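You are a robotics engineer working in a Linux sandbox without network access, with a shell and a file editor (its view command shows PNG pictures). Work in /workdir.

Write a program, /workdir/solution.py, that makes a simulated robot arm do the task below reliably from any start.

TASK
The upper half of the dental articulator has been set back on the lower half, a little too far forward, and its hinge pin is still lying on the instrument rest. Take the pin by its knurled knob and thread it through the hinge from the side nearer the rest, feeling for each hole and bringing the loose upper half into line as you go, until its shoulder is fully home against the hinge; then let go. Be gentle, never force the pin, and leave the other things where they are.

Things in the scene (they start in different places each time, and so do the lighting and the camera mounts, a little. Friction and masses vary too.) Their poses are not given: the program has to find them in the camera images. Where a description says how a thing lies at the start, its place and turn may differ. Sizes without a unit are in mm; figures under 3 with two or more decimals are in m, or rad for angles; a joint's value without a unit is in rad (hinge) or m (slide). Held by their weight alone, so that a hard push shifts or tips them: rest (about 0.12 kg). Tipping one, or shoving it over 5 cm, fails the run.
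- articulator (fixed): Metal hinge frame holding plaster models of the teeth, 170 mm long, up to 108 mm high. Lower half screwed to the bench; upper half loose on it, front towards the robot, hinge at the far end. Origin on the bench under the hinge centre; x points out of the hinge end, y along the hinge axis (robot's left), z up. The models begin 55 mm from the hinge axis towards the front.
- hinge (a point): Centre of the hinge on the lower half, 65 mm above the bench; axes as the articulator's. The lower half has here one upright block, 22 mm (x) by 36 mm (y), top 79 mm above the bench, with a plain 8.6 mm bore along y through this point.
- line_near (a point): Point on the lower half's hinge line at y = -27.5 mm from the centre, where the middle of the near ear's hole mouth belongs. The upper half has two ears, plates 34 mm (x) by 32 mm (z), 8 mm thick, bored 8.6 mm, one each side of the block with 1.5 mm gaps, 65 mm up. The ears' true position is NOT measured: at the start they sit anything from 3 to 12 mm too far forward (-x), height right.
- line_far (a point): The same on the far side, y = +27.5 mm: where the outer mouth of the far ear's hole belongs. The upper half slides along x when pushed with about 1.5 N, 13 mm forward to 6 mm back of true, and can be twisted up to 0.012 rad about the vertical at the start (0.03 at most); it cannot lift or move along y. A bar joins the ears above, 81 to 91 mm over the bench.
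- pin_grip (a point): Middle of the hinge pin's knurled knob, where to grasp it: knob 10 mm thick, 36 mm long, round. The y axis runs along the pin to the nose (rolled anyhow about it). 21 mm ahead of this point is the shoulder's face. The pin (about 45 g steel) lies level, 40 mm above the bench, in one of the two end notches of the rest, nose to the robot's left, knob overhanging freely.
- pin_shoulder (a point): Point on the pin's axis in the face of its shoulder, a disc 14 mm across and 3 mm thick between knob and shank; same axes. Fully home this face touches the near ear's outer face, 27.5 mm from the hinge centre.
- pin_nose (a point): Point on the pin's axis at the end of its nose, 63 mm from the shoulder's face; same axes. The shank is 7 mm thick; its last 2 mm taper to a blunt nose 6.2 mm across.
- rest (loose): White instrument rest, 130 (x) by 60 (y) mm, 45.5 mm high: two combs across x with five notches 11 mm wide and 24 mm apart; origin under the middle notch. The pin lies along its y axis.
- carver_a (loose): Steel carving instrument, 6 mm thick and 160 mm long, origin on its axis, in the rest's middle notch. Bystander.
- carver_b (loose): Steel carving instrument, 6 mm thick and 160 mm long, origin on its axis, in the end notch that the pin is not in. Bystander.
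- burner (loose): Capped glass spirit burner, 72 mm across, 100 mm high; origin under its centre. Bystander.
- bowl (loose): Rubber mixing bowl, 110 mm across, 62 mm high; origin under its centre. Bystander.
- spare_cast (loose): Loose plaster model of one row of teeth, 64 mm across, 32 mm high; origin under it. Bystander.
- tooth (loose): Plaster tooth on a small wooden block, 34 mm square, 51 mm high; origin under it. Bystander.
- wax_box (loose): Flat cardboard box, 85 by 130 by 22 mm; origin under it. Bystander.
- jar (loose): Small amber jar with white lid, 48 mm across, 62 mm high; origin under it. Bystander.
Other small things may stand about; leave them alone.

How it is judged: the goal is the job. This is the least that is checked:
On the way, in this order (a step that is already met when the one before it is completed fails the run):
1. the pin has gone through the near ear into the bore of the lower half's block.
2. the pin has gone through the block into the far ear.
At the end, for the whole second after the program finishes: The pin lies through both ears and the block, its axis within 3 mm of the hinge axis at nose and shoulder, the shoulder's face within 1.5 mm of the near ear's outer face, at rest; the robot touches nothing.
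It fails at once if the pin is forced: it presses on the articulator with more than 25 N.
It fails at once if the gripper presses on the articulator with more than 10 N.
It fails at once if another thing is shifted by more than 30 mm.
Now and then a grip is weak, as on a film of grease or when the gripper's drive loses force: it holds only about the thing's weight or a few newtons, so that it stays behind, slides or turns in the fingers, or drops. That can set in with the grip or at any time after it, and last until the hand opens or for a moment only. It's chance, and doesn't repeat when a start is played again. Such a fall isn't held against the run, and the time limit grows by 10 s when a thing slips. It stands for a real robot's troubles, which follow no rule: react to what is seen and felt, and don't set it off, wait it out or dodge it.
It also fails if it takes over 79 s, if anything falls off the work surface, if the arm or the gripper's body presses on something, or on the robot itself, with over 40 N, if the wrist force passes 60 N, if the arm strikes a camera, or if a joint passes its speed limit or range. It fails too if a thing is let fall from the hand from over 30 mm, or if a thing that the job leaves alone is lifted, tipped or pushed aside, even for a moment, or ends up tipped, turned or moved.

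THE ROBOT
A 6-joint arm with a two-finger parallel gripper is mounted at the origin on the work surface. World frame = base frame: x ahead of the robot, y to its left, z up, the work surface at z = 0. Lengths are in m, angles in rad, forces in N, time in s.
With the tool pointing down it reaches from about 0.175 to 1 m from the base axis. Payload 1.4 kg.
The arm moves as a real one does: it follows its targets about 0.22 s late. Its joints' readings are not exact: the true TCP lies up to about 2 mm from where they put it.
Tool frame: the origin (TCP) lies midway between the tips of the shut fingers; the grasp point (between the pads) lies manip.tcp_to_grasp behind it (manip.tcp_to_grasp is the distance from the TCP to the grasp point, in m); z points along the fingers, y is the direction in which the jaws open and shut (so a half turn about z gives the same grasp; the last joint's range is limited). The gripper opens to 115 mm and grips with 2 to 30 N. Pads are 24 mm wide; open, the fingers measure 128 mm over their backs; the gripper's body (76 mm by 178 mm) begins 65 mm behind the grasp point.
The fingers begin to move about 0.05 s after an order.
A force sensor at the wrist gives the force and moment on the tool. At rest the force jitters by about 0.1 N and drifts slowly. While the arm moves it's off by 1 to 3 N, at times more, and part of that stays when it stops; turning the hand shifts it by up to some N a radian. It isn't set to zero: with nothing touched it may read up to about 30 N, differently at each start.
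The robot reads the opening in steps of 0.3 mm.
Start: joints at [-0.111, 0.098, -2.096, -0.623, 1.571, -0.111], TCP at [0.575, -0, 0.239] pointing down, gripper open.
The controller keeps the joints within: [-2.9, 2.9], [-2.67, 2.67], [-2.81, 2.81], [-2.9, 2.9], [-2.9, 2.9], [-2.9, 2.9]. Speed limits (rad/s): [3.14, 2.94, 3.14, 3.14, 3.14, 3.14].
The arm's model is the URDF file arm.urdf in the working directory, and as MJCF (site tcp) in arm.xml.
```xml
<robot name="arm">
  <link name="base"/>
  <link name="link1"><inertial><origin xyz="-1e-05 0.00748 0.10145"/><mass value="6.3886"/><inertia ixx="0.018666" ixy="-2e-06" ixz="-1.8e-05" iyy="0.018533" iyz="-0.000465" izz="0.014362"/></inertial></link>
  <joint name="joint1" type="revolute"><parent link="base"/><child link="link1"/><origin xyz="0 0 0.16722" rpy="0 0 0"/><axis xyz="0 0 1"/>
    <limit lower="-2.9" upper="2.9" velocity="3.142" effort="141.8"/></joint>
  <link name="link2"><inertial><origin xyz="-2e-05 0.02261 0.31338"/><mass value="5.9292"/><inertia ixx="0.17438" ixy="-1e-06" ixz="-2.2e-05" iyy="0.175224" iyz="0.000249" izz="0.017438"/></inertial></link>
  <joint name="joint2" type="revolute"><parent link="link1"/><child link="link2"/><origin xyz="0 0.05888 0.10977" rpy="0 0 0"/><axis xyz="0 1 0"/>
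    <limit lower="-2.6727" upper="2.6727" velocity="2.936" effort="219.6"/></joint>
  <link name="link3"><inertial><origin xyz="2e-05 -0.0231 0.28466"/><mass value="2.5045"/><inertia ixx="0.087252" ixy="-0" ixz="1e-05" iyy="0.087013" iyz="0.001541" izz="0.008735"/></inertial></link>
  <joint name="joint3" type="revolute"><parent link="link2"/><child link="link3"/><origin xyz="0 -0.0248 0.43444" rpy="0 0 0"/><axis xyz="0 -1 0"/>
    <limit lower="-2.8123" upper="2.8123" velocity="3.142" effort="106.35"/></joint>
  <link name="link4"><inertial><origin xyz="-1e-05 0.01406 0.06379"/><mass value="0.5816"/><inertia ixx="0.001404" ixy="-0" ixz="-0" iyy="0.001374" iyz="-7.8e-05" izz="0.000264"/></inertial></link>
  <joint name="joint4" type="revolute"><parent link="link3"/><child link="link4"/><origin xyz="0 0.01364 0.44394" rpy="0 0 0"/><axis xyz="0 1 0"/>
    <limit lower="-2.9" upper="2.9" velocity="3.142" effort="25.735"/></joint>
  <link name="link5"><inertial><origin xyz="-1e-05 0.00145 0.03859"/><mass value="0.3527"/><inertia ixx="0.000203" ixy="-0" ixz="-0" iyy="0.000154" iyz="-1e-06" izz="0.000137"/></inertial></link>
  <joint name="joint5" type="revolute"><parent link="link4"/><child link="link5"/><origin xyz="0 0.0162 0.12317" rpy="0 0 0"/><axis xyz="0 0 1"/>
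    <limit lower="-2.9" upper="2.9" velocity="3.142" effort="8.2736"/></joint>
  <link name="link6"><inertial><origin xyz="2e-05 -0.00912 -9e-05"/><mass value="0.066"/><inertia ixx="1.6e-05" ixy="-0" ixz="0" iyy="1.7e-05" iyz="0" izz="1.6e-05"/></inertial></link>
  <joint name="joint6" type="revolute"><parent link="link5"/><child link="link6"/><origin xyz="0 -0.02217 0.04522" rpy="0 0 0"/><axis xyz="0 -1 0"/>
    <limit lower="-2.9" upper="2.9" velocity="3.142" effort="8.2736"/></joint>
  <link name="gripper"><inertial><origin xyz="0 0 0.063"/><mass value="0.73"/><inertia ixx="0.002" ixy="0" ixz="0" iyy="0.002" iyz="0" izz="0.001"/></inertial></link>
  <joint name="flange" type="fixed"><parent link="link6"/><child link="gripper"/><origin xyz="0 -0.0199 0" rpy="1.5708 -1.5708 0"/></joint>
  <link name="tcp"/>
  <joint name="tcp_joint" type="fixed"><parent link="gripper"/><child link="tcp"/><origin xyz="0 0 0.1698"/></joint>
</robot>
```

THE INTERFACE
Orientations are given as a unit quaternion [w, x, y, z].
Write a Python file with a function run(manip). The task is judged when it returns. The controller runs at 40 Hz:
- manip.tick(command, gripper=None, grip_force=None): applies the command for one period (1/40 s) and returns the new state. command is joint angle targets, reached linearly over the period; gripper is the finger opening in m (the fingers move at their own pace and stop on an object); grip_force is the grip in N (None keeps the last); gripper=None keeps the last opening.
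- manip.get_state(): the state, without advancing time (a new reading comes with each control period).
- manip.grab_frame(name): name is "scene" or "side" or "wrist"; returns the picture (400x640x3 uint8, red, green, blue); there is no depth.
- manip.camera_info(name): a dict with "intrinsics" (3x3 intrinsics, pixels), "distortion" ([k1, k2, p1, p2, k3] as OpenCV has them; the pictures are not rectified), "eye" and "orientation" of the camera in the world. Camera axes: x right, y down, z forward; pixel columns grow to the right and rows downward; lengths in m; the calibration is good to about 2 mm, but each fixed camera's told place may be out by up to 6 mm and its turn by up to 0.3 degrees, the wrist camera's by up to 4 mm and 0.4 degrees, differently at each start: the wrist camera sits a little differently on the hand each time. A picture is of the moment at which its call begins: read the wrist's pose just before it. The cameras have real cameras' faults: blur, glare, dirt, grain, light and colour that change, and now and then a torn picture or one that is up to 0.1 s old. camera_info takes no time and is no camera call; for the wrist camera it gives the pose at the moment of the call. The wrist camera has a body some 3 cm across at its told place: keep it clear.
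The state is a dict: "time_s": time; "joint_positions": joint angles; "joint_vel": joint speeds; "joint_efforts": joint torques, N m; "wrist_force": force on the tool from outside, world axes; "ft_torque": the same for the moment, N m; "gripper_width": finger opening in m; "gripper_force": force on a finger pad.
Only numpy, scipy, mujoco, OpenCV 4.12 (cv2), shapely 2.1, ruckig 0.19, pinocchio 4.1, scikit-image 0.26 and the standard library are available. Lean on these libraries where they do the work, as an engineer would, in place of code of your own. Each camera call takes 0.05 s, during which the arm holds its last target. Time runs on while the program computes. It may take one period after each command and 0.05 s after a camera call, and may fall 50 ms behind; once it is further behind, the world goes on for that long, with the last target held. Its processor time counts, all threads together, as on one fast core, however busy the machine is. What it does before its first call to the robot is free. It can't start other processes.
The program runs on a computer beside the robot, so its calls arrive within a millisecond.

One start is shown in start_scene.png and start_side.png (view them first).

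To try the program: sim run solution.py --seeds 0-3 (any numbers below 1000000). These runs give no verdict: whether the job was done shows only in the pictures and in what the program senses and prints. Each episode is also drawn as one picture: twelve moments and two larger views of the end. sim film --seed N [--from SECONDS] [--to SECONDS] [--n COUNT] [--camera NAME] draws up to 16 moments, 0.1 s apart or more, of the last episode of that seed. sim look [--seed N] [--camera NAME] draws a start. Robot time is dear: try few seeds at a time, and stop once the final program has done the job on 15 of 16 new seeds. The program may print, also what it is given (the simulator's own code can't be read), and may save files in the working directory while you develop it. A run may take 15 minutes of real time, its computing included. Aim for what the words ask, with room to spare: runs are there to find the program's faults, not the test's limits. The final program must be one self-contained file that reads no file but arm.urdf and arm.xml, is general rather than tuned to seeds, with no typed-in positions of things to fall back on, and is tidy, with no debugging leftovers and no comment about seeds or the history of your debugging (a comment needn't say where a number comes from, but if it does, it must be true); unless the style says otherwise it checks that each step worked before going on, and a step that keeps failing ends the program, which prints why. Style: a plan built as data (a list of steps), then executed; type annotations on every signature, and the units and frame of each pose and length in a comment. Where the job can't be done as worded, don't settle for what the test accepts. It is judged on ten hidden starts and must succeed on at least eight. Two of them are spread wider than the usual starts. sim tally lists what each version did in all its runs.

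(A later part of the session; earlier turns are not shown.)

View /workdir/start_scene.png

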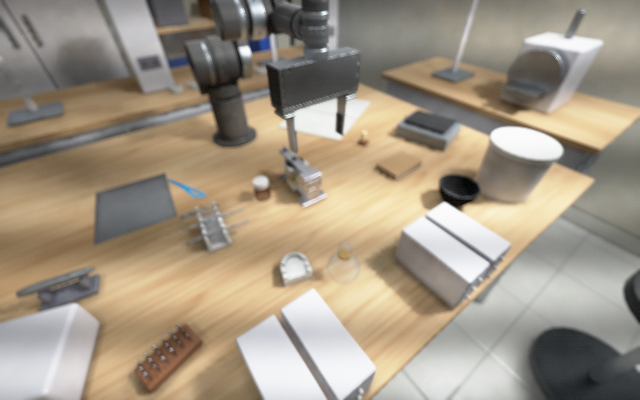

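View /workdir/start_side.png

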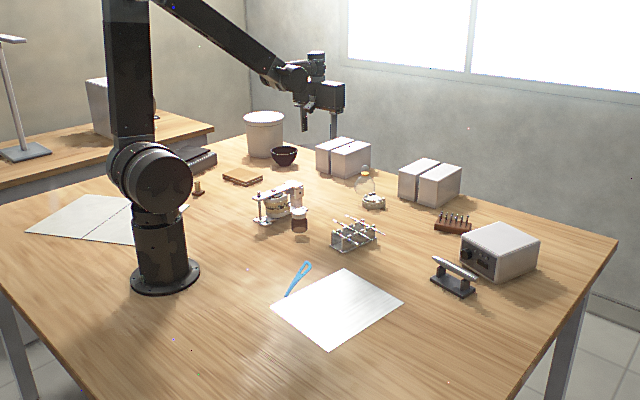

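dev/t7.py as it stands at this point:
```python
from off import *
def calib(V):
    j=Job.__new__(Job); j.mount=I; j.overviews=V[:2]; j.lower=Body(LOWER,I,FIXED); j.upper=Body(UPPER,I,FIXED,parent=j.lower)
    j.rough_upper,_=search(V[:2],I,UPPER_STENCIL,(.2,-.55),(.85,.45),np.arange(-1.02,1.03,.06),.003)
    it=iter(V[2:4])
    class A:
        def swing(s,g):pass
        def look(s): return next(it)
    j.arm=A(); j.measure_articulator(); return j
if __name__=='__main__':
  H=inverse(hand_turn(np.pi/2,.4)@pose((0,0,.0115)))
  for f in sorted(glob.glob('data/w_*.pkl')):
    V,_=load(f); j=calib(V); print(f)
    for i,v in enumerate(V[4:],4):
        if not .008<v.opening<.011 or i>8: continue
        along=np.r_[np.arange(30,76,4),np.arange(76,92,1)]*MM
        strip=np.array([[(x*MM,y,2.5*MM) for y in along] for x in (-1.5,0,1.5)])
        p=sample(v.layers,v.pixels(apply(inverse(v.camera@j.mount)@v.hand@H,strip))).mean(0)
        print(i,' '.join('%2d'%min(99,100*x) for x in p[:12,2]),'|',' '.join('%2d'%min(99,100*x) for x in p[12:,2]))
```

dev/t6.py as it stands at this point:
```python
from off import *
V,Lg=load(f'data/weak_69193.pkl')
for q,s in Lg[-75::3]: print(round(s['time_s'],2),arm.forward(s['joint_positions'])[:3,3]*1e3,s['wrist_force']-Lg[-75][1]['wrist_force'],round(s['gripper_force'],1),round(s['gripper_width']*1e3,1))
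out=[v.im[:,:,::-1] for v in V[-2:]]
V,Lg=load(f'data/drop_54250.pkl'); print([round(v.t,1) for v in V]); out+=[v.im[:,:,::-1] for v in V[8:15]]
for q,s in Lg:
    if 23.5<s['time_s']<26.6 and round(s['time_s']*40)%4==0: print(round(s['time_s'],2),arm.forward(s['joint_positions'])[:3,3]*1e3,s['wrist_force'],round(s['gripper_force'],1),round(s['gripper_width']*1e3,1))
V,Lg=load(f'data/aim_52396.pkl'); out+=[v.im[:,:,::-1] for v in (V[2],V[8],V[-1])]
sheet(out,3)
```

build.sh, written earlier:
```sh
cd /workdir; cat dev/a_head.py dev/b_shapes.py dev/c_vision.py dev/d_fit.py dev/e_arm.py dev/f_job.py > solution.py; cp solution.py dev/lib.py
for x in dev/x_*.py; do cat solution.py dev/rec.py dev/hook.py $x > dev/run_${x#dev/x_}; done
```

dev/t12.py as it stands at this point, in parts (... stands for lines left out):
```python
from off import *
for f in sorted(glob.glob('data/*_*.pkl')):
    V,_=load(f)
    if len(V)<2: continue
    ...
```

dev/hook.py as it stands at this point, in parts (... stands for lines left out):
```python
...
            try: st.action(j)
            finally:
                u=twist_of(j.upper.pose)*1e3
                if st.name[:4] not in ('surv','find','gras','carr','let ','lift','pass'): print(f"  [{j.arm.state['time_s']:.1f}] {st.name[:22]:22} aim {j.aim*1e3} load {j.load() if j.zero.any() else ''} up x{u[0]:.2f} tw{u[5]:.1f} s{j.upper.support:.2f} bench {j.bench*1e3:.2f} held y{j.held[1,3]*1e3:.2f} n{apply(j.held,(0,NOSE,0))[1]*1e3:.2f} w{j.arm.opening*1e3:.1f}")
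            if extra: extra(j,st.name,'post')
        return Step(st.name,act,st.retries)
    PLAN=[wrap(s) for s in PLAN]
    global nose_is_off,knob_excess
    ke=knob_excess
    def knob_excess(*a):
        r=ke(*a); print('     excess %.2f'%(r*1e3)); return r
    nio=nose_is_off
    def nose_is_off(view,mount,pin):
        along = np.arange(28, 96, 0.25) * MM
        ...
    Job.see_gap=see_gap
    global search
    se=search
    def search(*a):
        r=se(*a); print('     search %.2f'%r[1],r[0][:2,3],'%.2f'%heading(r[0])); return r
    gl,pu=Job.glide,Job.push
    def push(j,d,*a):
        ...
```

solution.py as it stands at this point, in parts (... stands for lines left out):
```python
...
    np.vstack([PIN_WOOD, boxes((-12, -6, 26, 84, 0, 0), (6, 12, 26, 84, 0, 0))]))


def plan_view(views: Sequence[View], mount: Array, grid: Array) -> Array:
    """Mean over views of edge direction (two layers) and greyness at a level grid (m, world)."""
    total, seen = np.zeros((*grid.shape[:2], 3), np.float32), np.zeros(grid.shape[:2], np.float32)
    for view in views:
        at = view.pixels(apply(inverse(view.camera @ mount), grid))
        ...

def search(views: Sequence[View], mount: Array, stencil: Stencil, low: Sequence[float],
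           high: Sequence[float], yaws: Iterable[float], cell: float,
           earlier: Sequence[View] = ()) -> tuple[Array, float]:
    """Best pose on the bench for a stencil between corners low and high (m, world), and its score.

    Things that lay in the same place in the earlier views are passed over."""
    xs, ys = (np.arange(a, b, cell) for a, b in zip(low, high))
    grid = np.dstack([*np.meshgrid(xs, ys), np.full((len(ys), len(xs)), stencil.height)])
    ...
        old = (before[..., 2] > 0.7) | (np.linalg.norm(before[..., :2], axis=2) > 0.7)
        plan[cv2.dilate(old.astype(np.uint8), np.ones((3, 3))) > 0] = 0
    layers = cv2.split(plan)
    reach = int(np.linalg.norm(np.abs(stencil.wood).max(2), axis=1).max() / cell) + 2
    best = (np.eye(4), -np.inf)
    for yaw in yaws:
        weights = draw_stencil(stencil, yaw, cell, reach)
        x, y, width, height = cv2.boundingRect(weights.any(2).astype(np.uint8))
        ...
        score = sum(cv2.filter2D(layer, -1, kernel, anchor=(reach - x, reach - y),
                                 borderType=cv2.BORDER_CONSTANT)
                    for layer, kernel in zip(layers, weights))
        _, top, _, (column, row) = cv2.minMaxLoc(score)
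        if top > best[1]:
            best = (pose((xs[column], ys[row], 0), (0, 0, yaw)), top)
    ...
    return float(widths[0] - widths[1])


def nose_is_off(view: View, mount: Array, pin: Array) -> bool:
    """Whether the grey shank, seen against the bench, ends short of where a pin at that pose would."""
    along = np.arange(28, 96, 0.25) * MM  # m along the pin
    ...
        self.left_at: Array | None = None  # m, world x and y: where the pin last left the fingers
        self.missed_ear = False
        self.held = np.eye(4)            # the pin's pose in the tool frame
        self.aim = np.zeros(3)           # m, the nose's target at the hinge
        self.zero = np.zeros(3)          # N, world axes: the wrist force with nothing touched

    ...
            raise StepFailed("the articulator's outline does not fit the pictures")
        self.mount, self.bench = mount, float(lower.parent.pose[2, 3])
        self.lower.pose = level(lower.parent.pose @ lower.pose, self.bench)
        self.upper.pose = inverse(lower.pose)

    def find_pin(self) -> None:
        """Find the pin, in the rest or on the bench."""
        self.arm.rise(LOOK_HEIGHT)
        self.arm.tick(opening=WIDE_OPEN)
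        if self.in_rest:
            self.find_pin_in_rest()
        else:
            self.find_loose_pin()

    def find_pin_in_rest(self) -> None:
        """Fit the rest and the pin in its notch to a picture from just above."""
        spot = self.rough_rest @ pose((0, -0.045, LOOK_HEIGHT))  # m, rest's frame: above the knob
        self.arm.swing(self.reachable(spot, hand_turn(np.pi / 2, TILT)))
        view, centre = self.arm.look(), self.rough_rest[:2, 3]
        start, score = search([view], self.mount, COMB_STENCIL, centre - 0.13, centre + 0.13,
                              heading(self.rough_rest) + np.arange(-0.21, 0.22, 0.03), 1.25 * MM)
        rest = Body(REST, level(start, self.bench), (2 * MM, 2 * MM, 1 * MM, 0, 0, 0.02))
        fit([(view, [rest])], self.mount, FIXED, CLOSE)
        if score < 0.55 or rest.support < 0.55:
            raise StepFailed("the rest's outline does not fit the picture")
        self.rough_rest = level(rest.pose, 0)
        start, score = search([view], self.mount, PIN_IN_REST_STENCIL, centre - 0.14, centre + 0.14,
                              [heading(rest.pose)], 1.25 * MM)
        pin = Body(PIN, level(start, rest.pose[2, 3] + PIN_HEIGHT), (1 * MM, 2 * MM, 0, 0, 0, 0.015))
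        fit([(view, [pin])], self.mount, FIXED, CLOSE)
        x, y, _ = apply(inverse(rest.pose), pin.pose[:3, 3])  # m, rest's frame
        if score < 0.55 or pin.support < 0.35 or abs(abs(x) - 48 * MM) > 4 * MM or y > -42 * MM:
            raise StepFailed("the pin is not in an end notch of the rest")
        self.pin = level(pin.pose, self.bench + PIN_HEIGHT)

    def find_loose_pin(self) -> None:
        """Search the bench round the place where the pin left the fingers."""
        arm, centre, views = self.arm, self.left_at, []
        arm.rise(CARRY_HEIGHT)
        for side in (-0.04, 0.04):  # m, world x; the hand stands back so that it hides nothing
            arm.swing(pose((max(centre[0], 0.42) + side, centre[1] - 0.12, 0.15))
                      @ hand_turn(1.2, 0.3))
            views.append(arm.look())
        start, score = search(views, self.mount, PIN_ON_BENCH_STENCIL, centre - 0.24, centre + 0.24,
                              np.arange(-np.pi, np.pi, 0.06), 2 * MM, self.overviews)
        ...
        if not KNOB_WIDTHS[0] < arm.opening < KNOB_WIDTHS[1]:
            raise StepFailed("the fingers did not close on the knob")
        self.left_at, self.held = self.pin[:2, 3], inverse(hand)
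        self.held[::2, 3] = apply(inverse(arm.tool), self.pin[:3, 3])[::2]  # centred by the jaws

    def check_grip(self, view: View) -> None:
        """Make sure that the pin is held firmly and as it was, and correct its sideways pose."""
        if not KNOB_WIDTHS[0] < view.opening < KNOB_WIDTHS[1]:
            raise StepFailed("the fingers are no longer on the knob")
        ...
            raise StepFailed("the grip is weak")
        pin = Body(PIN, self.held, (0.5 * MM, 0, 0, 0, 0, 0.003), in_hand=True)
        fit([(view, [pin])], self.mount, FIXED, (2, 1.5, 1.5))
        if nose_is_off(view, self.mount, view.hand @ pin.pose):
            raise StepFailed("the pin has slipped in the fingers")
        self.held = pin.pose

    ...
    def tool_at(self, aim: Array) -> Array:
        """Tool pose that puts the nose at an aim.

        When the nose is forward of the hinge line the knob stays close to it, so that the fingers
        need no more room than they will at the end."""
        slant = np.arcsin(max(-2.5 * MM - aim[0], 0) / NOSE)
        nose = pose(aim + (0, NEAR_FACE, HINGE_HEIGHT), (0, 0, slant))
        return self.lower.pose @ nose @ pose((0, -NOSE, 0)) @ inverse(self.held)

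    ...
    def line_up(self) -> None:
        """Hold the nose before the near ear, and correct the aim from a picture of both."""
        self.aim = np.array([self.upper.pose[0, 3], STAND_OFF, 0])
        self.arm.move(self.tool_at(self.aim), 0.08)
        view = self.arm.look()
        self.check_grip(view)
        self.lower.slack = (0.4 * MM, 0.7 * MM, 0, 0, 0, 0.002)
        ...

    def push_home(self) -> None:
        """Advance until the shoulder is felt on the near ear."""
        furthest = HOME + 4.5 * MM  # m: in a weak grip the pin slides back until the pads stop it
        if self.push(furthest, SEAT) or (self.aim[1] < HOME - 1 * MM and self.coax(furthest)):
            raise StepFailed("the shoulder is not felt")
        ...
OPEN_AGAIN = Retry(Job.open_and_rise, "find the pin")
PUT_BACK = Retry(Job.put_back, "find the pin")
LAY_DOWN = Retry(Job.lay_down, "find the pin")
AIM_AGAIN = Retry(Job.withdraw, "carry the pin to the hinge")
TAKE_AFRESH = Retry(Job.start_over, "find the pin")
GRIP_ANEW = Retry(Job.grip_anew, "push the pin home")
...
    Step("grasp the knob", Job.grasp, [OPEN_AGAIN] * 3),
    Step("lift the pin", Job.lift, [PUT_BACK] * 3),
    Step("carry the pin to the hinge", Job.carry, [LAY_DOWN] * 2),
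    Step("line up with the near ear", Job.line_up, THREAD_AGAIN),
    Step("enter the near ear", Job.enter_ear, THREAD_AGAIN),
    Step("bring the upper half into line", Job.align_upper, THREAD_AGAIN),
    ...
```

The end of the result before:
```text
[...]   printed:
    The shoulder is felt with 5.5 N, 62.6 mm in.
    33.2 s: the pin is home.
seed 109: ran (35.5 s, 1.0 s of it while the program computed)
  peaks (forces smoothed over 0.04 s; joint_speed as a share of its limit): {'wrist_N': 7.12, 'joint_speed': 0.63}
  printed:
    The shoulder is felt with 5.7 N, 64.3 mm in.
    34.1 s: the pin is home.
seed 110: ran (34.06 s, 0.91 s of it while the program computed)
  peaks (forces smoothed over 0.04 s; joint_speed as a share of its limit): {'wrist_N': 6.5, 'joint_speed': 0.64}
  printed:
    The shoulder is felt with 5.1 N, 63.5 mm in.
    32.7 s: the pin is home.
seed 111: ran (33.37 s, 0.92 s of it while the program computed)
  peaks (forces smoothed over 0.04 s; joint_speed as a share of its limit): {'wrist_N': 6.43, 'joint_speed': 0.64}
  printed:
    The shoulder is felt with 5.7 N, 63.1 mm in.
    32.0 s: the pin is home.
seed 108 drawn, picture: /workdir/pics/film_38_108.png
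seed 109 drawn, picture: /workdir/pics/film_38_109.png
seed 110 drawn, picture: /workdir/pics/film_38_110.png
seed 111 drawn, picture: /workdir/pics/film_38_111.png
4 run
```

```bash
cd /workdir; sim film --seed 107 --from 14.5 --to 17.5 --n 12 --camera wrist; sim film --seed 106 --from 27 --to 36 --n 12 --camera wrist; sim run dev/run_plain.py --seeds 104
```

View /workdir/pics/film_34_107.png

View /workdir/pics/film_34_106.png

```text
picture: /workdir/pics/part_4_107.png
picture: /workdir/pics/part_5_106.png
seed 104: ran (13.41 s, 1.28 s of it while the program computed)
  peaks (forces smoothed over 0.04 s; joint_speed as a share of its limit): {'wrist_N': 1.65, 'joint_speed': 0.64}
  printed:
         search 1.13 [0.66 0.08] -0.24
         search 0.74 [ 0.53 -0.34] 0.00
         search 1.11 [0.66 0.08] -0.21
      [7.0] measure the articulato aim [0. 0. 0.] load  up x-9.30 tw-1.3 s0.00 bench 0.25 held y0.00 n84.00 w115.0
         search 0.87 [ 0.53 -0.34] 0.00
         search 0.70 [ 0.48 -0.34] -0.01
    9.3 s: could not find the pin: the pin is not in an end notch of the rest
         search 0.88 [ 0.53 -0.34] -0.01
         search 0.75 [ 0.49 -0.34] -0.01
    10.4 s: could not find the pin: the pin is not in an end notch of the rest
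         search 0.89 [ 0.53 -0.34] -0.01
         search 0.75 [ 0.49 -0.34] -0.01
    11.2 s: could not find the pin: the pin is not in an end notch of the rest
         search 0.89 [ 0.53 -0.34] -0.01
         search 0.74 [ 0.49 -0.34] -0.01
    11.9 s: could not find the pin: the pin is not in an end notch of the rest
    Giving up: this step keeps failing.
    saved data/n_17896.pkl
seed 104 drawn, picture: /workdir/pics/film_39_104.png
1 run
```

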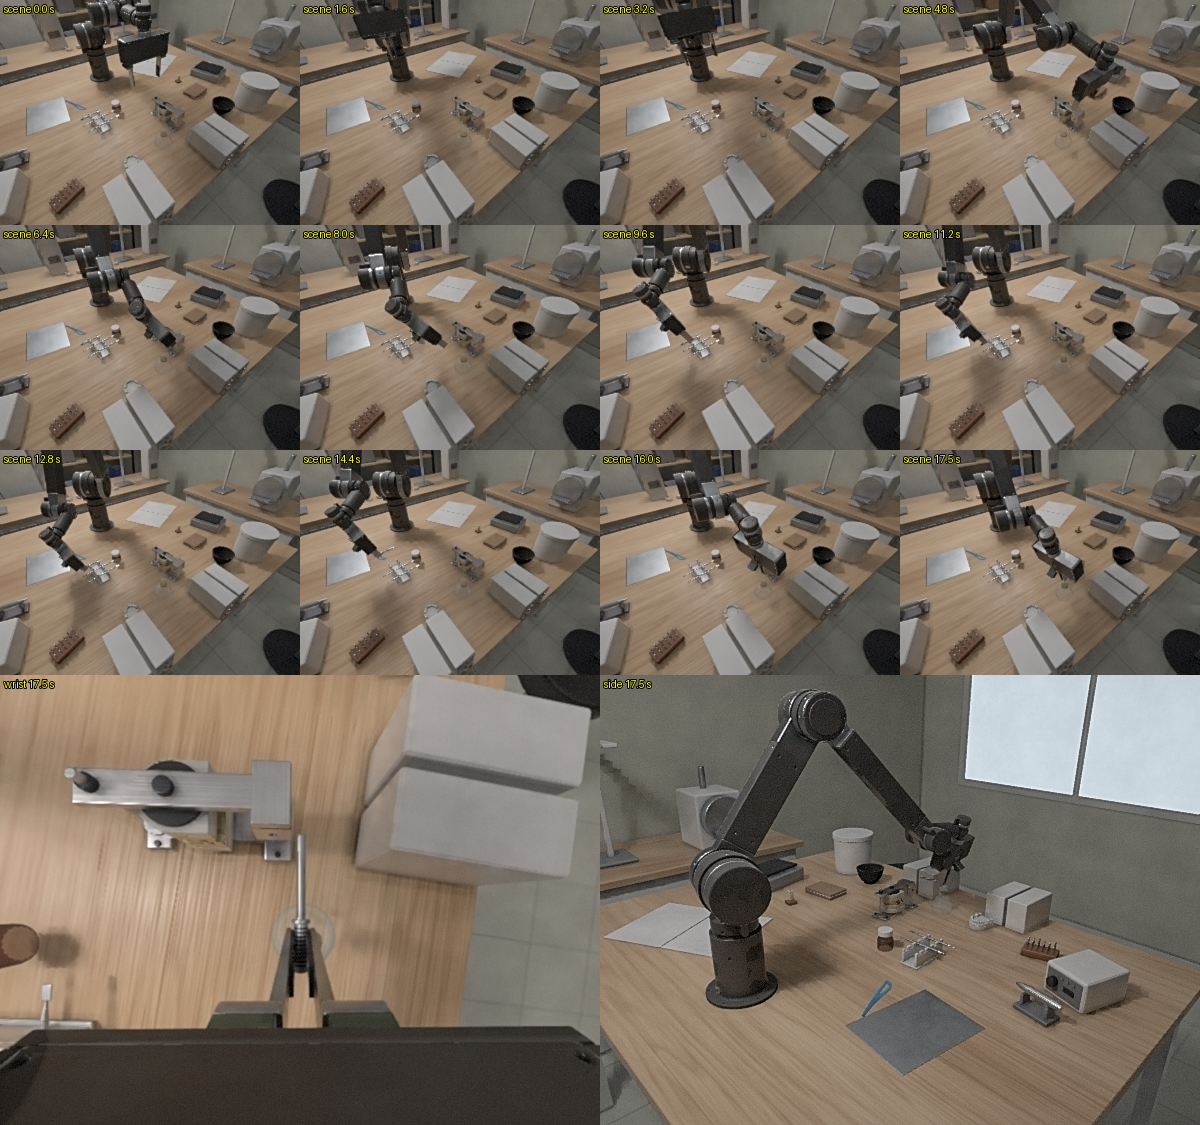

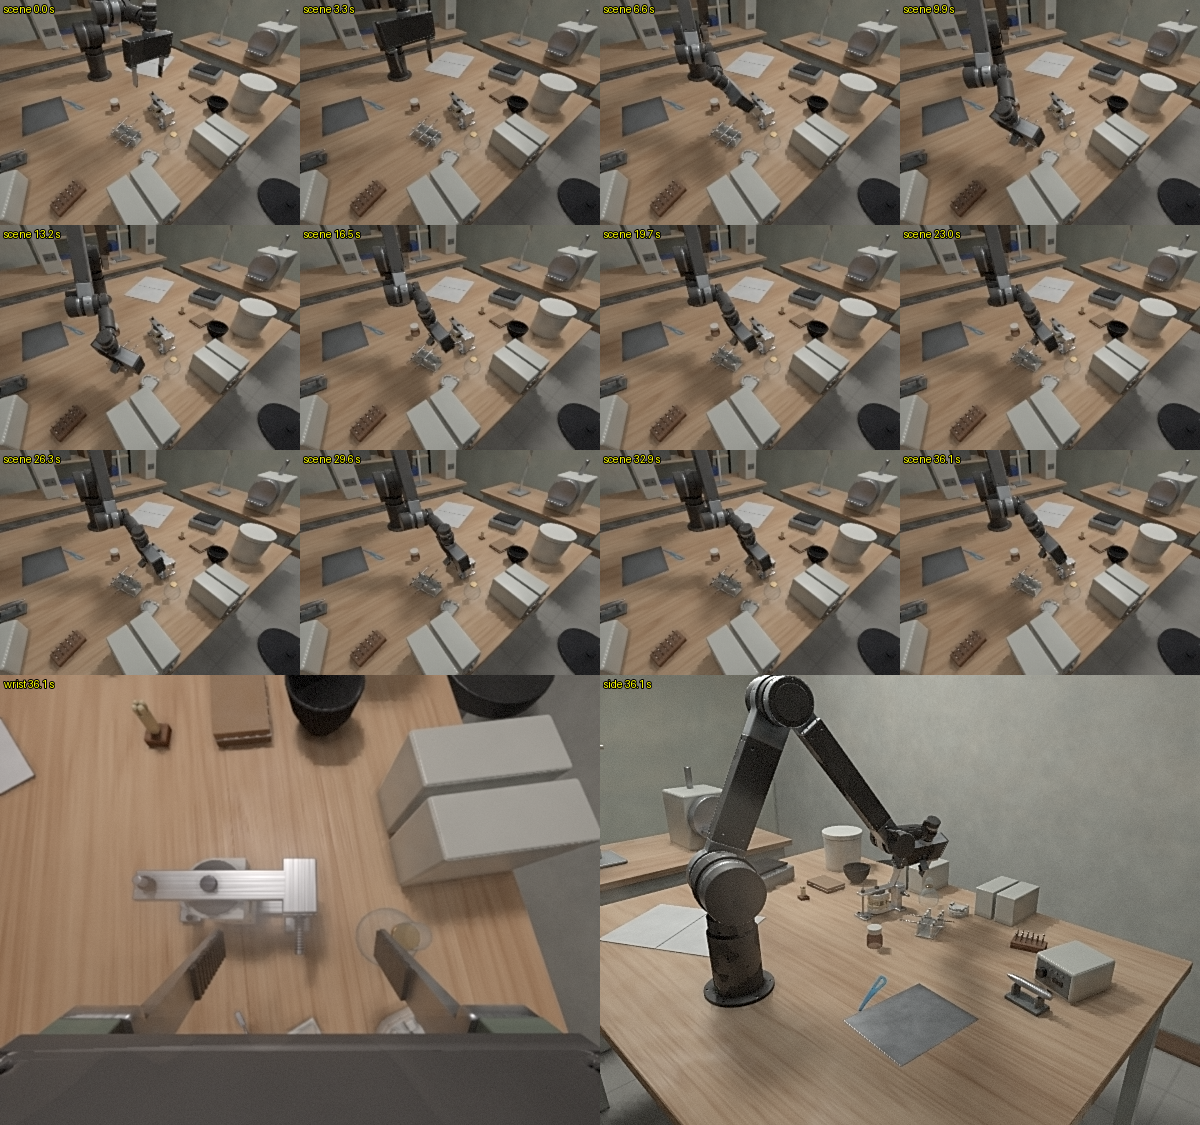

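```bash
cd /workdir; cat dev/lib.py dev/rec.py > dev/p3.py; cat >> dev/p3.py <<'E'
def run(manip):
    r=Rec(manip); j=Job(r); j.survey(); j.measure_articulator(); r.save('p3')
E
sim run dev/p3.py --seeds 107 | grep saved
cat > dev/t6.py <<'E'
from t7 import *
V,_=load('data/n_17896.pkl'); out=[draw(V[4],[],I,200,200,3,(320,190))]
V,_=load(glob.glob('data/p3_*.pkl')[0]); j=calib(V); print(j.upper.pose[0,3],j.lower.pose[:2,3],heading(j.lower.pose))
for w in V[1:4]:
  for z in (.03,.07):
    if w is V[1] and z==.03: continue
    g=np.dstack(np.meshgrid(np.arange(-.1,.1,.001/3),np.arange(.0,-.2,-.001/3),[z]))
    o=sample(w.im[:,:,::-1],w.pixels(apply(inverse(w.camera@j.mount)@j.lower.pose,g)))[:600,:600].copy(); o=np.clip(o*(130/np.median(o)),0,255).astype(np.uint8); cv2.line(o,(300,0),(300,600),(0,0,255)); cv2.line(o,(0,300),(600,300),(0,0,255)); out.append(o)
sheet(out,3)
E
python dev/t6.py
```

View /workdir/pics/m.png

View /workdir/pics/part_5_106.png

```text
    saved data/p3_6297.pkl
-0.003657200337768566 [0.68 0.1 ] 0.14085687002197253
```

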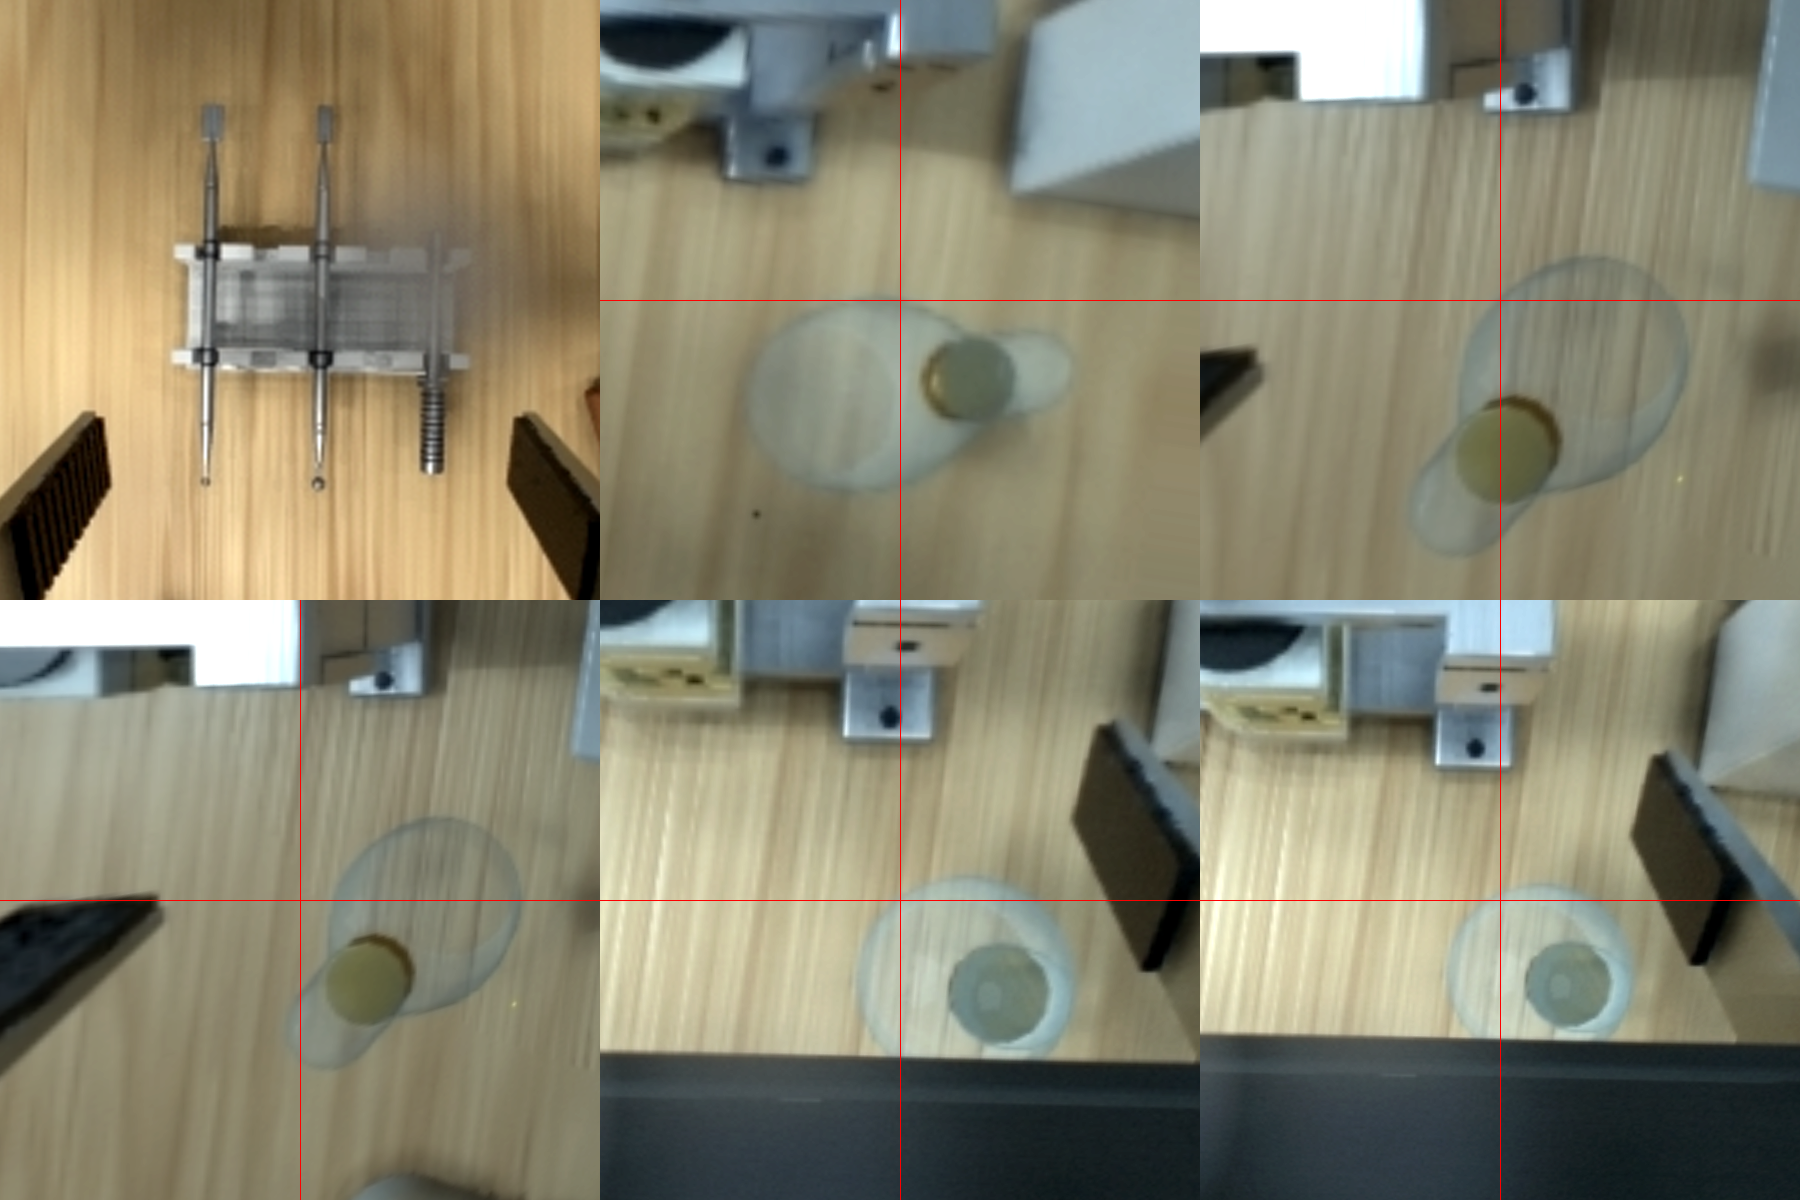

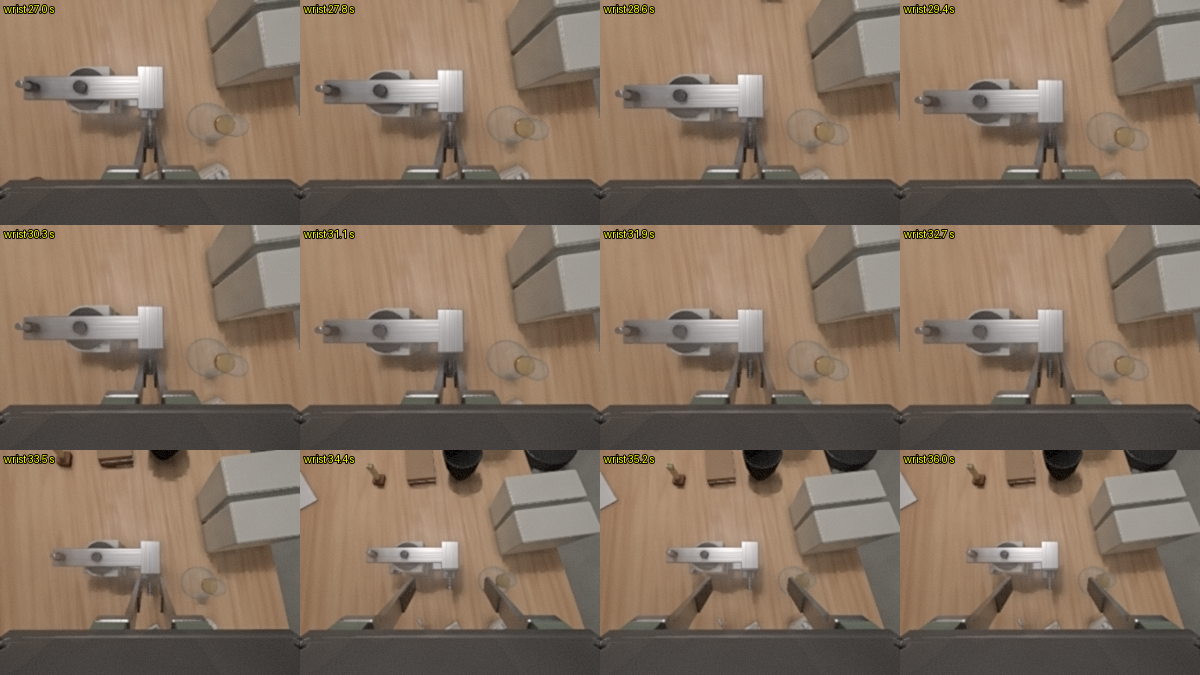

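```bash
cd /workdir; cat > dev/t14.py <<'E'
from t7 import *
def disc(z,r): return Stencil(z*MM,ring((0,0,z),r,(0,1),24),boxes(),boxes((-r,r,-r,r,0,0))[:0])
import lib
src=open('dev/lib.py').read().replace("reach = int(np.linalg.norm(np.abs(stencil.wood).max(2), axis=1).max() / cell) + 2","reach=int(.03/cell)"); ns={'__name__':'lib'}; exec(src,ns); search2=ns['search']
seen=set()
for f in sorted(glob.glob('data/*_*.pkl')):
    k=f.split('_')[-1]
    if k in seen or 'p2' in f: continue
    seen.add(k); V,_=load(f); j=calib(V); c=apply(j.lower.pose,(0,-.12,0))[:2]; r=[]
    for z,rad in ((66,14),(70,14),(74,14),(62,21)):
        P,s=search2(V[1:4],j.mount,disc(z,rad),c-.11,c+.11,[0],.0015); r.append('%.2f (%4d %4d)'%(s,*(apply(inverse(j.lower.pose),P[:3,3])[:2]*1e3)))
    print(f[5:].ljust(16),*r,sep='  ')
E
python dev/t14.py
```

```text
aim_52396.pkl     0.26 (  70 -167)  0.23 (  71 -164)  0.20 (  66 -165)  0.24 (  79 -172)
drop_48918.pkl    0.21 ( -32  -20)  0.22 (  -9  -43)  0.21 (  -7  -43)  0.14 ( -83  -52)
drop_54250.pkl    0.27 ( -82 -154)  0.30 ( -43  -21)  0.33 ( -44  -24)  0.21 ( -59 -204)
n_17896.pkl       0.16 (  96 -211)  0.19 ( -83  -45)  0.19 ( -81  -44)  0.13 (  -7  -13)
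p3_6297.pkl       0.63 (  22 -126)  0.59 (  21 -126)  0.39 (  21 -126)  0.27 (  22 -125)
pitch_28037.pkl   0.34 ( -58 -155)  0.36 ( -57 -153)  0.31 ( -96 -115)  0.33 ( -93 -150)
w_14278.pkl       0.65 (  54 -124)  0.65 (  52 -124)  0.48 (  51 -122)  0.24 (  57 -131)
w_18502.pkl       0.22 ( -36  -19)  0.21 (  -8  -40)  0.24 (  -8  -42)  0.22 ( -59 -205)
w_23419.pkl       0.24 ( -33  -49)  0.21 ( -34  -51)  0.20 ( -73 -161)  0.14 ( -27  -13)
w_3735.pkl        0.28 (  -1 -165)  0.33 (  -3 -164)  0.33 (  -2 -162)  0.22 ( -77 -122)
w_40370.pkl       0.27 ( -10  -44)  0.27 ( -86 -168)  0.30 ( -63 -197)  0.21 ( -51 -188)
w_53170.pkl       0.21 ( -33  -48)  0.25 ( -36  -51)  0.24 ( -37  -52)  0.14 (  56 -186)
w_54720.pkl       0.39 ( 101  -35)  0.35 (  99  -35)  0.28 (  97  -37)  0.25 ( -20 -136)
w_71961.pkl       0.40 ( -30 -115)  0.38 ( -31 -115)  0.36 ( -31 -114)  0.91 ( -38 -114)
weak_69193.pkl    0.24 ( -26  -46)  0.25 ( -55 -222)  0.24 ( -55 -220)  0.19 (  88 -212)
weakc_98751.pkl   0.71 (  42 -125)  0.75 (  41 -125)  0.60 (  39 -125)  0.29 (  44 -200)
```

```bash
cd /workdir; python - <<'E'
def between(s,a,b,new):
    i=s.index(a); k=s.index(b,i); return s[:i]+new+s[k:]
def rep(a,b):
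    global s
    assert a in s,a
    s=s.replace(a,b)
s=open('dev/c_vision.py').read()
rep('''

def plan_view''','''COLLAR_STENCIL = Stencil(68 * MM, ring((0, 0, 68), 14, (0, 1), 24), boxes(), boxes())  # the burner's
LID_STENCIL = Stencil(62 * MM, ring((0, 0, 62), 21, (0, 1), 24), boxes(), boxes())     # the jar's


def plan_view''')
s=s.replace("\n\nCOLLAR_STENCIL","\nCOLLAR_STENCIL")
rep('''    reach = int(np.linalg.norm(np.abs(stencil.wood).max(2), axis=1).max() / cell) + 2
''','''    extremes = np.vstack([np.abs(stencil.wood).max(2), stencil.pieces[:, :3]])[:, :2]
    reach = int((np.linalg.norm(extremes, axis=1).max() + PIECE) / cell) + 2
''')
rep('''           earlier: Sequence[View] = ()) -> tuple[Array, float]:''','''           earlier: Sequence[View] = (),
           allowed: Callable[[Array], Array] | None = None) -> tuple[Array, float]:''')
rep('''    Things that lay in the same place in the earlier views are passed over."""''','''    Things that lay in the same place in the earlier views are passed over. allowed, if given,
    tells at which points (m, world) the stencil's origin may be."""''')
rep('''    best = (np.eye(4), -np.inf)
''','''    mask = allowed(grid).astype(np.uint8) if allowed else None
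    best = (np.eye(4), -np.inf)
''')
rep("cv2.minMaxLoc(score)","cv2.minMaxLoc(score, mask)")
open('dev/c_vision.py','w').write(s)

s=open('dev/f_job.py').read()
s=between(s,'def nose_is_off','class Job','''def shank_end(view: View, mount: Array, pin: Array) -> float:
    """Where (m along a pin at that pose) the grey shank is seen to end against the bench.

    It is 0 if there is no shank to be seen, and infinite if the background is grey as well."""
    along = np.arange(28, 96, 0.25) * MM  # m along the pin
    grey = greyness(view, mount, pin, np.array([-1.5, 0, 1.5]) * MM, along).mean(0)
    shank, beyond = np.percentile(grey[along < NOSE], 90), np.median(grey[along > NOSE + 5 * MM])
    if shank - beyond < 0.25:
        return 0.0 if shank < 0.55 else np.inf
    return float(along[grey > (shank + beyond) / 2].max())


''')
rep('''        if nose_is_off(view, self.mount, view.hand @ pin.pose):
''','''        if shank_end(view, self.mount, view.hand @ pin.pose) < self.least_shank:
''')
rep('''# centred by the jaws
''','''# centred by the jaws
        view = arm.look()
        self.least_shank = min(shank_end(view, self.mount, view.hand @ self.held), NOSE) - 1.8 * MM
''')
rep('''        self.aim = np.zeros(3) ''','''        self.least_shank = 0.0           # m; a shank that looks shorter than this has slipped
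        self.knob_room = (-2.5 * MM, np.inf)  # m, articulator's x: where the knob may pass
        self.aim = np.zeros(3) ''')
rep('''        self.upper.pose = inverse(lower.pose)
''','''        self.upper.pose = inverse(lower.pose)
        self.make_room(views[1:])

    def make_room(self, views: Sequence[View]) -> None:
        """Keep the knob off the burner or the jar, if one stands beside its way to the hinge."""
        centre = apply(self.lower.pose, (0, -0.12, 0))[:2]  # m, world x and y: the middle of that way
        # Each stencil, the score that shows it is there, and the room (m) the fingers need from it.
        for stencil, least, room in ((COLLAR_STENCIL, 0.48, 50 * MM), (LID_STENCIL, 0.55, 39 * MM)):
            place, score = search(views, self.mount, stencil, centre - 0.11, centre + 0.11,
                                  [0], 1.5 * MM)
            x, y, _ = apply(inverse(self.lower.pose), place[:3, 3])  # m, articulator's frame
            if score > least and y > -0.13 - room and abs(x) < room + 2.5 * MM:
                self.knob_room = (-np.inf, x - room) if x > 0 else (x + room, np.inf)
''')
s=between(s,'    def find_pin_in_rest','    def find_loose_pin','''    def find_pin_in_rest(self) -> None:
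        """Fit the rest and the pin in its notch to two pictures, lest dirt on the lens spoil one."""
        views, centre = [], self.rough_rest[:2, 3]
        for side in (0.035, -0.035):
            spot = self.rough_rest @ pose((side, -0.045, LOOK_HEIGHT))  # m, rest's frame
            self.arm.swing(self.reachable(spot, hand_turn(np.pi / 2, TILT)))
            views.append(self.arm.look())
        start, score = search(views, self.mount, COMB_STENCIL, centre - 0.13, centre + 0.13,
                              heading(self.rough_rest) + np.arange(-0.21, 0.22, 0.03), 1.25 * MM)
        rest = Body(REST, level(start, self.bench), (2 * MM, 2 * MM, 1 * MM, 0, 0, 0.02))
        fit([(view, [rest]) for view in views], self.mount, FIXED, CLOSE)
        if score < 0.55 or rest.support < 0.5:
            raise StepFailed("the rest's outline does not fit the pictures")
        self.rough_rest = level(rest.pose, 0)

        def overhanging(knobs: Array) -> Array:
            """Which knob places (m, world) go with a pin in an end notch."""
            x, y, _ = np.moveaxis(apply(inverse(rest.pose), knobs), -1, 0)  # m, rest's frame
            return (np.abs(np.abs(x) - 48 * MM) < 3 * MM) & (y > -60 * MM) & (y < -43 * MM)

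        start, score = search(views, self.mount, PIN_IN_REST_STENCIL, centre - 0.14, centre + 0.14,
                              [heading(rest.pose)], 1.25 * MM, allowed=overhanging)
        pin = Body(PIN, level(start, rest.pose[2, 3] + PIN_HEIGHT), (1 * MM, 2 * MM, 0, 0, 0, 0.015))
        fit([(view, [pin]) for view in views], self.mount, FIXED, CLOSE)
        if score < 0.62 or pin.support < 0.3:
            raise StepFailed("the pin is not in an end notch of the rest")
        self.pin = level(pin.pose, self.bench + PIN_HEIGHT)

''')
s=between(s,'''        When the nose is forward''','        nose = pose(aim','''        The pin is slanted, as far as the holes allow at that depth, to keep the knob in its room:
        as a rule close to the hinge line, where it has to pass anyway."""
        most = np.interp(aim[1] / MM, (7, 12, 20, 30), (0.13, 0.08, 0.04, 0))  # rad, by depth in mm
        slant = np.clip((np.clip(aim[0], *self.knob_room) - aim[0]) / NOSE, -most, most)
''')
rep('''        self.arm.move(self.tool_at(self.aim), 0.08)
''','''        tool = self.tool_at(self.aim)
        self.arm.move(pose((0, 0, LOOK_HEIGHT - tool[2, 3])) @ tool)  # m, world: straight above it
        self.arm.settle(1.5 * MM)
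        if not self.arm.probe(tool, 0.04, 6.0):
            raise StepFailed("something is in the way beside the hinge")
''')
rep("furthest = HOME + 4.5 * MM","furthest = HOME + 6.5 * MM")
rep('Step("line up with the near ear", Job.line_up, THREAD_AGAIN)','Step("line up with the near ear", Job.line_up, [RISE_AGAIN] * 2)')
rep('AIM_AGAIN = Retry','RISE_AGAIN = Retry(Job.stay, "carry the pin to the hinge")\nAIM_AGAIN = Retry')
open('dev/f_job.py','w').write(s)
s=open('dev/hook.py').read()
a=s.index("    nio=nose_is_off"); b=s.index("    sg=Job")
s=s[:a]+"""    nio=shank_end
    def shank_end(*a):
        r=nio(*a); print('     shank %.1f'%(r*1e3)); return r
"""+s[b:]
s=s.replace("global nose_is_off,","global shank_end,").replace("def search(*a):\n        r=se(*a)","def search(*a,**k):\n        r=se(*a,**k)").replace(" w{j.arm.opening*1e3:.1f}"," w{j.arm.opening*1e3:.1f} room {np.array(j.knob_room)*1e3}")
open('dev/hook.py','w').write(s)
E
bash dev/build.sh; awk 'length>105' solution.py; sim run dev/run_plain.py --seeds 104,107,11
```

```text
seed 104: ran (37.98 s, 0.97 s of it while the program computed)
  peaks (forces smoothed over 0.04 s; joint_speed as a share of its limit): {'wrist_N': 6.26, 'joint_speed': 0.64}
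  printed:
         search 1.13 [0.66 0.08] -0.24
         search 0.74 [ 0.53 -0.34] 0.00
         search 1.12 [0.66 0.08] -0.21
         search 0.17 [ 0.71 -0.15] -0.00
         search 0.13 [0.66 0.07] -0.00
      [7.0] measure the articulato aim [0. 0. 0.] load  up x-9.33 tw-1.3 s0.00 bench 0.22 held y0.00 n84.00 w115.0 room [-2.5  inf]
         search 0.87 [ 0.53 -0.34] 0.00
         search 0.79 [ 0.58 -0.39] -0.01
         shank 82.0
         shank 82.0
         shank 83.0
         shank 88.8
      [21.5] line up with the near  aim [ -9.32 -12.     0.  ] load [-0.18 -0.05 -0.13] up x-9.30 tw-0.7 s0.90 bench 0.22 held y-0.29 n-0.41 w9.1 room [-2.5  inf]
      [23.9] enter the near ear     aim [-9.32  6.5   0.  ] load [ 0.02 -0.49  0.06] up x-9.30 tw-0.7 s0.90 bench 0.22 held y-0.29 n-0.41 w9.1 room [-2.5  inf]
      [26.8] bring the upper half i aim [0.  6.5 0. ] load [ 0.32 -0.1  -0.03] up x0.04 tw1.7 s0.90 bench 0.22 held y-0.29 n-0.41 w9.1 room [-2.5  inf]
      [32.5] enter the far ear      aim [ 0. 55.  0.] load [-0.08  0.09  0.2 ] up x0.04 tw1.7 s0.90 bench 0.22 held y-0.29 n-0.41 w9.1 room [-2.5  inf]
         stop at [ 0.   64.32  0.  ] load [-0.65 -5.83  0.65]
    The shoulder is felt with 5.5 N, 64.3 mm in.
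      [34.4] push the pin home      aim [ 0.   64.32  0.  ] load [-0.55 -5.54  0.49] up x0.04 tw1.7 s0.90 bench 0.22 held y-0.29 n-0.41 w9.1 room [-2.5  inf]
         gap -0.9
    36.6 s: the pin is home.
    saved data/n_17896.pkl
seed 107: ran (36.77 s, 0.99 s of it while the program computed)
  peaks (forces smoothed over 0.04 s; joint_speed as a share of its limit): {'wrist_N': 6.32, 'joint_speed': 0.64}
  printed:
         search 1.00 [0.68 0.1 ] 0.12
         search 0.77 [ 0.45 -0.19] 0.06
         search 1.12 [0.68 0.1 ] 0.15
         search 0.64 [ 0.73 -0.02] -0.00
         search 0.27 [ 0.73 -0.02] -0.00
      [7.2] measure the articulato aim [0. 0. 0.] load  up x-3.66 tw-2.1 s0.00 bench -0.58 held y0.00 n84.00 w115.0 room [  -inf -27.22]
         search 1.03 [ 0.44 -0.2 ] 0.09
         search 1.00 [ 0.4  -0.25] 0.09
         shank 84.2
         shank 84.2
         shank 84.5
         shank 88.0
      [21.3] line up with the near  aim [ -4.26 -12.     0.  ] load [-0.03 -0.1  -0.11] up x-4.18 tw-3.1 s0.90 bench -0.58 held y-1.22 n-1.26 w9.1 room [  -inf -27.22]
      [23.6] enter the near ear     aim [-4.26  6.5  -0.  ] load [ 0.25 -0.1  -0.31] up x-4.18 tw-3.1 s0.90 bench -0.58 held y-1.22 n-1.26 w9.1 room [  -inf -27.22]
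      [25.9] bring the upper half i aim [ 0.   6.5 -0. ] load [ 0.23  0.02 -0.13] up x0.06 tw-4.6 s0.82 bench -0.58 held y-1.22 n-1.26 w9.1 room [  -inf -27.22]
      [31.7] enter the far ear      aim [ 0.01 55.   -0.  ] load [-0.09  0.2  -0.03] up x0.06 tw-4.6 s0.82 bench -0.58 held y-1.22 n-1.26 w9.1 room [  -inf -27.22]
         stop at [ 0.01 62.35 -0.  ] load [-0.77 -5.73  0.02]
    The shoulder is felt with 5.1 N, 62.4 mm in.
      [33.1] push the pin home      aim [ 0.01 62.35 -0.  ] load [-0.48 -5.11 -0.31] up x0.06 tw-4.6 s0.82 bench -0.58 held y-1.22 n-1.26 w9.1 room [  -inf -27.22]
         gap 0.6
    35.4 s: the pin is home.
    saved data/n_6297.pkl
seed 11: ran (36.56 s, 1.03 s of it while the program computed)
  peaks (forces smoothed over 0.04 s; joint_speed as a share of its limit): {'wrist_N': 7.04, 'joint_speed': 0.64}
  printed:
         search 1.10 [ 0.46 -0.01] -0.30
         search 0.79 [ 0.43 -0.27] -0.66
         search 1.07 [ 0.46 -0.01] -0.30
         search 0.39 [ 0.41 -0.11] -0.00
         search 0.91 [ 0.41 -0.1 ] -0.00
      [6.6] measure the articulato aim [0. 0. 0.] load  up x-9.94 tw-1.3 s0.00 bench 0.27 held y0.00 n84.00 w115.0 room [0.56  inf]
         search 0.93 [ 0.43 -0.27] -0.63
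         search 0.92 [ 0.36 -0.28] -0.63
         shank 83.2
         shank 83.5
         shank 84.2
         shank 89.5
      [20.3] line up with the near  aim [ -9.78 -12.     0.  ] load [-0.09  0.04 -0.17] up x-9.68 tw-3.7 s0.74 bench 0.27 held y-0.95 n-1.16 w9.1 room [0.56  inf]
      [22.7] enter the near ear     aim [-9.83  6.5   0.  ] load [-1.47 -0.58 -0.11] up x-9.68 tw-3.7 s0.74 bench 0.27 held y-0.95 n-1.16 w9.1 room [0.56  inf]
      [25.6] bring the upper half i aim [0.  6.5 0. ] load [-0.23 -0.15 -0.03] up x0.00 tw-2.8 s0.94 bench 0.27 held y-0.95 n-1.16 w9.1 room [0.56  inf]
      [31.4] enter the far ear      aim [ 0. 55.  0.] load [-0.31 -0.22 -0.03] up x0.00 tw-2.8 s0.94 bench 0.27 held y-0.95 n-1.16 w9.1 room [0.56  inf]
         stop at [-0.   63.33  0.  ] load [-1.08 -6.33  0.99]
    The shoulder is felt with 5.5 N, 63.3 mm in.
      [32.9] push the pin home      aim [-0.   63.33  0.  ] load [-1.07 -5.45  0.9 ] up x0.00 tw-2.8 s0.94 bench 0.27 held y-0.95 n-1.16 w9.1 room [0.56  inf]
         gap 0.1
    35.2 s: the pin is home.
    saved data/n_71961.pkl
seed 11 drawn, picture: /workdir/pics/film_43_11.png
seed 104 drawn, picture: /workdir/pics/film_43_104.png
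seed 107 drawn, picture: /workdir/pics/film_43_107.png
3 run
```

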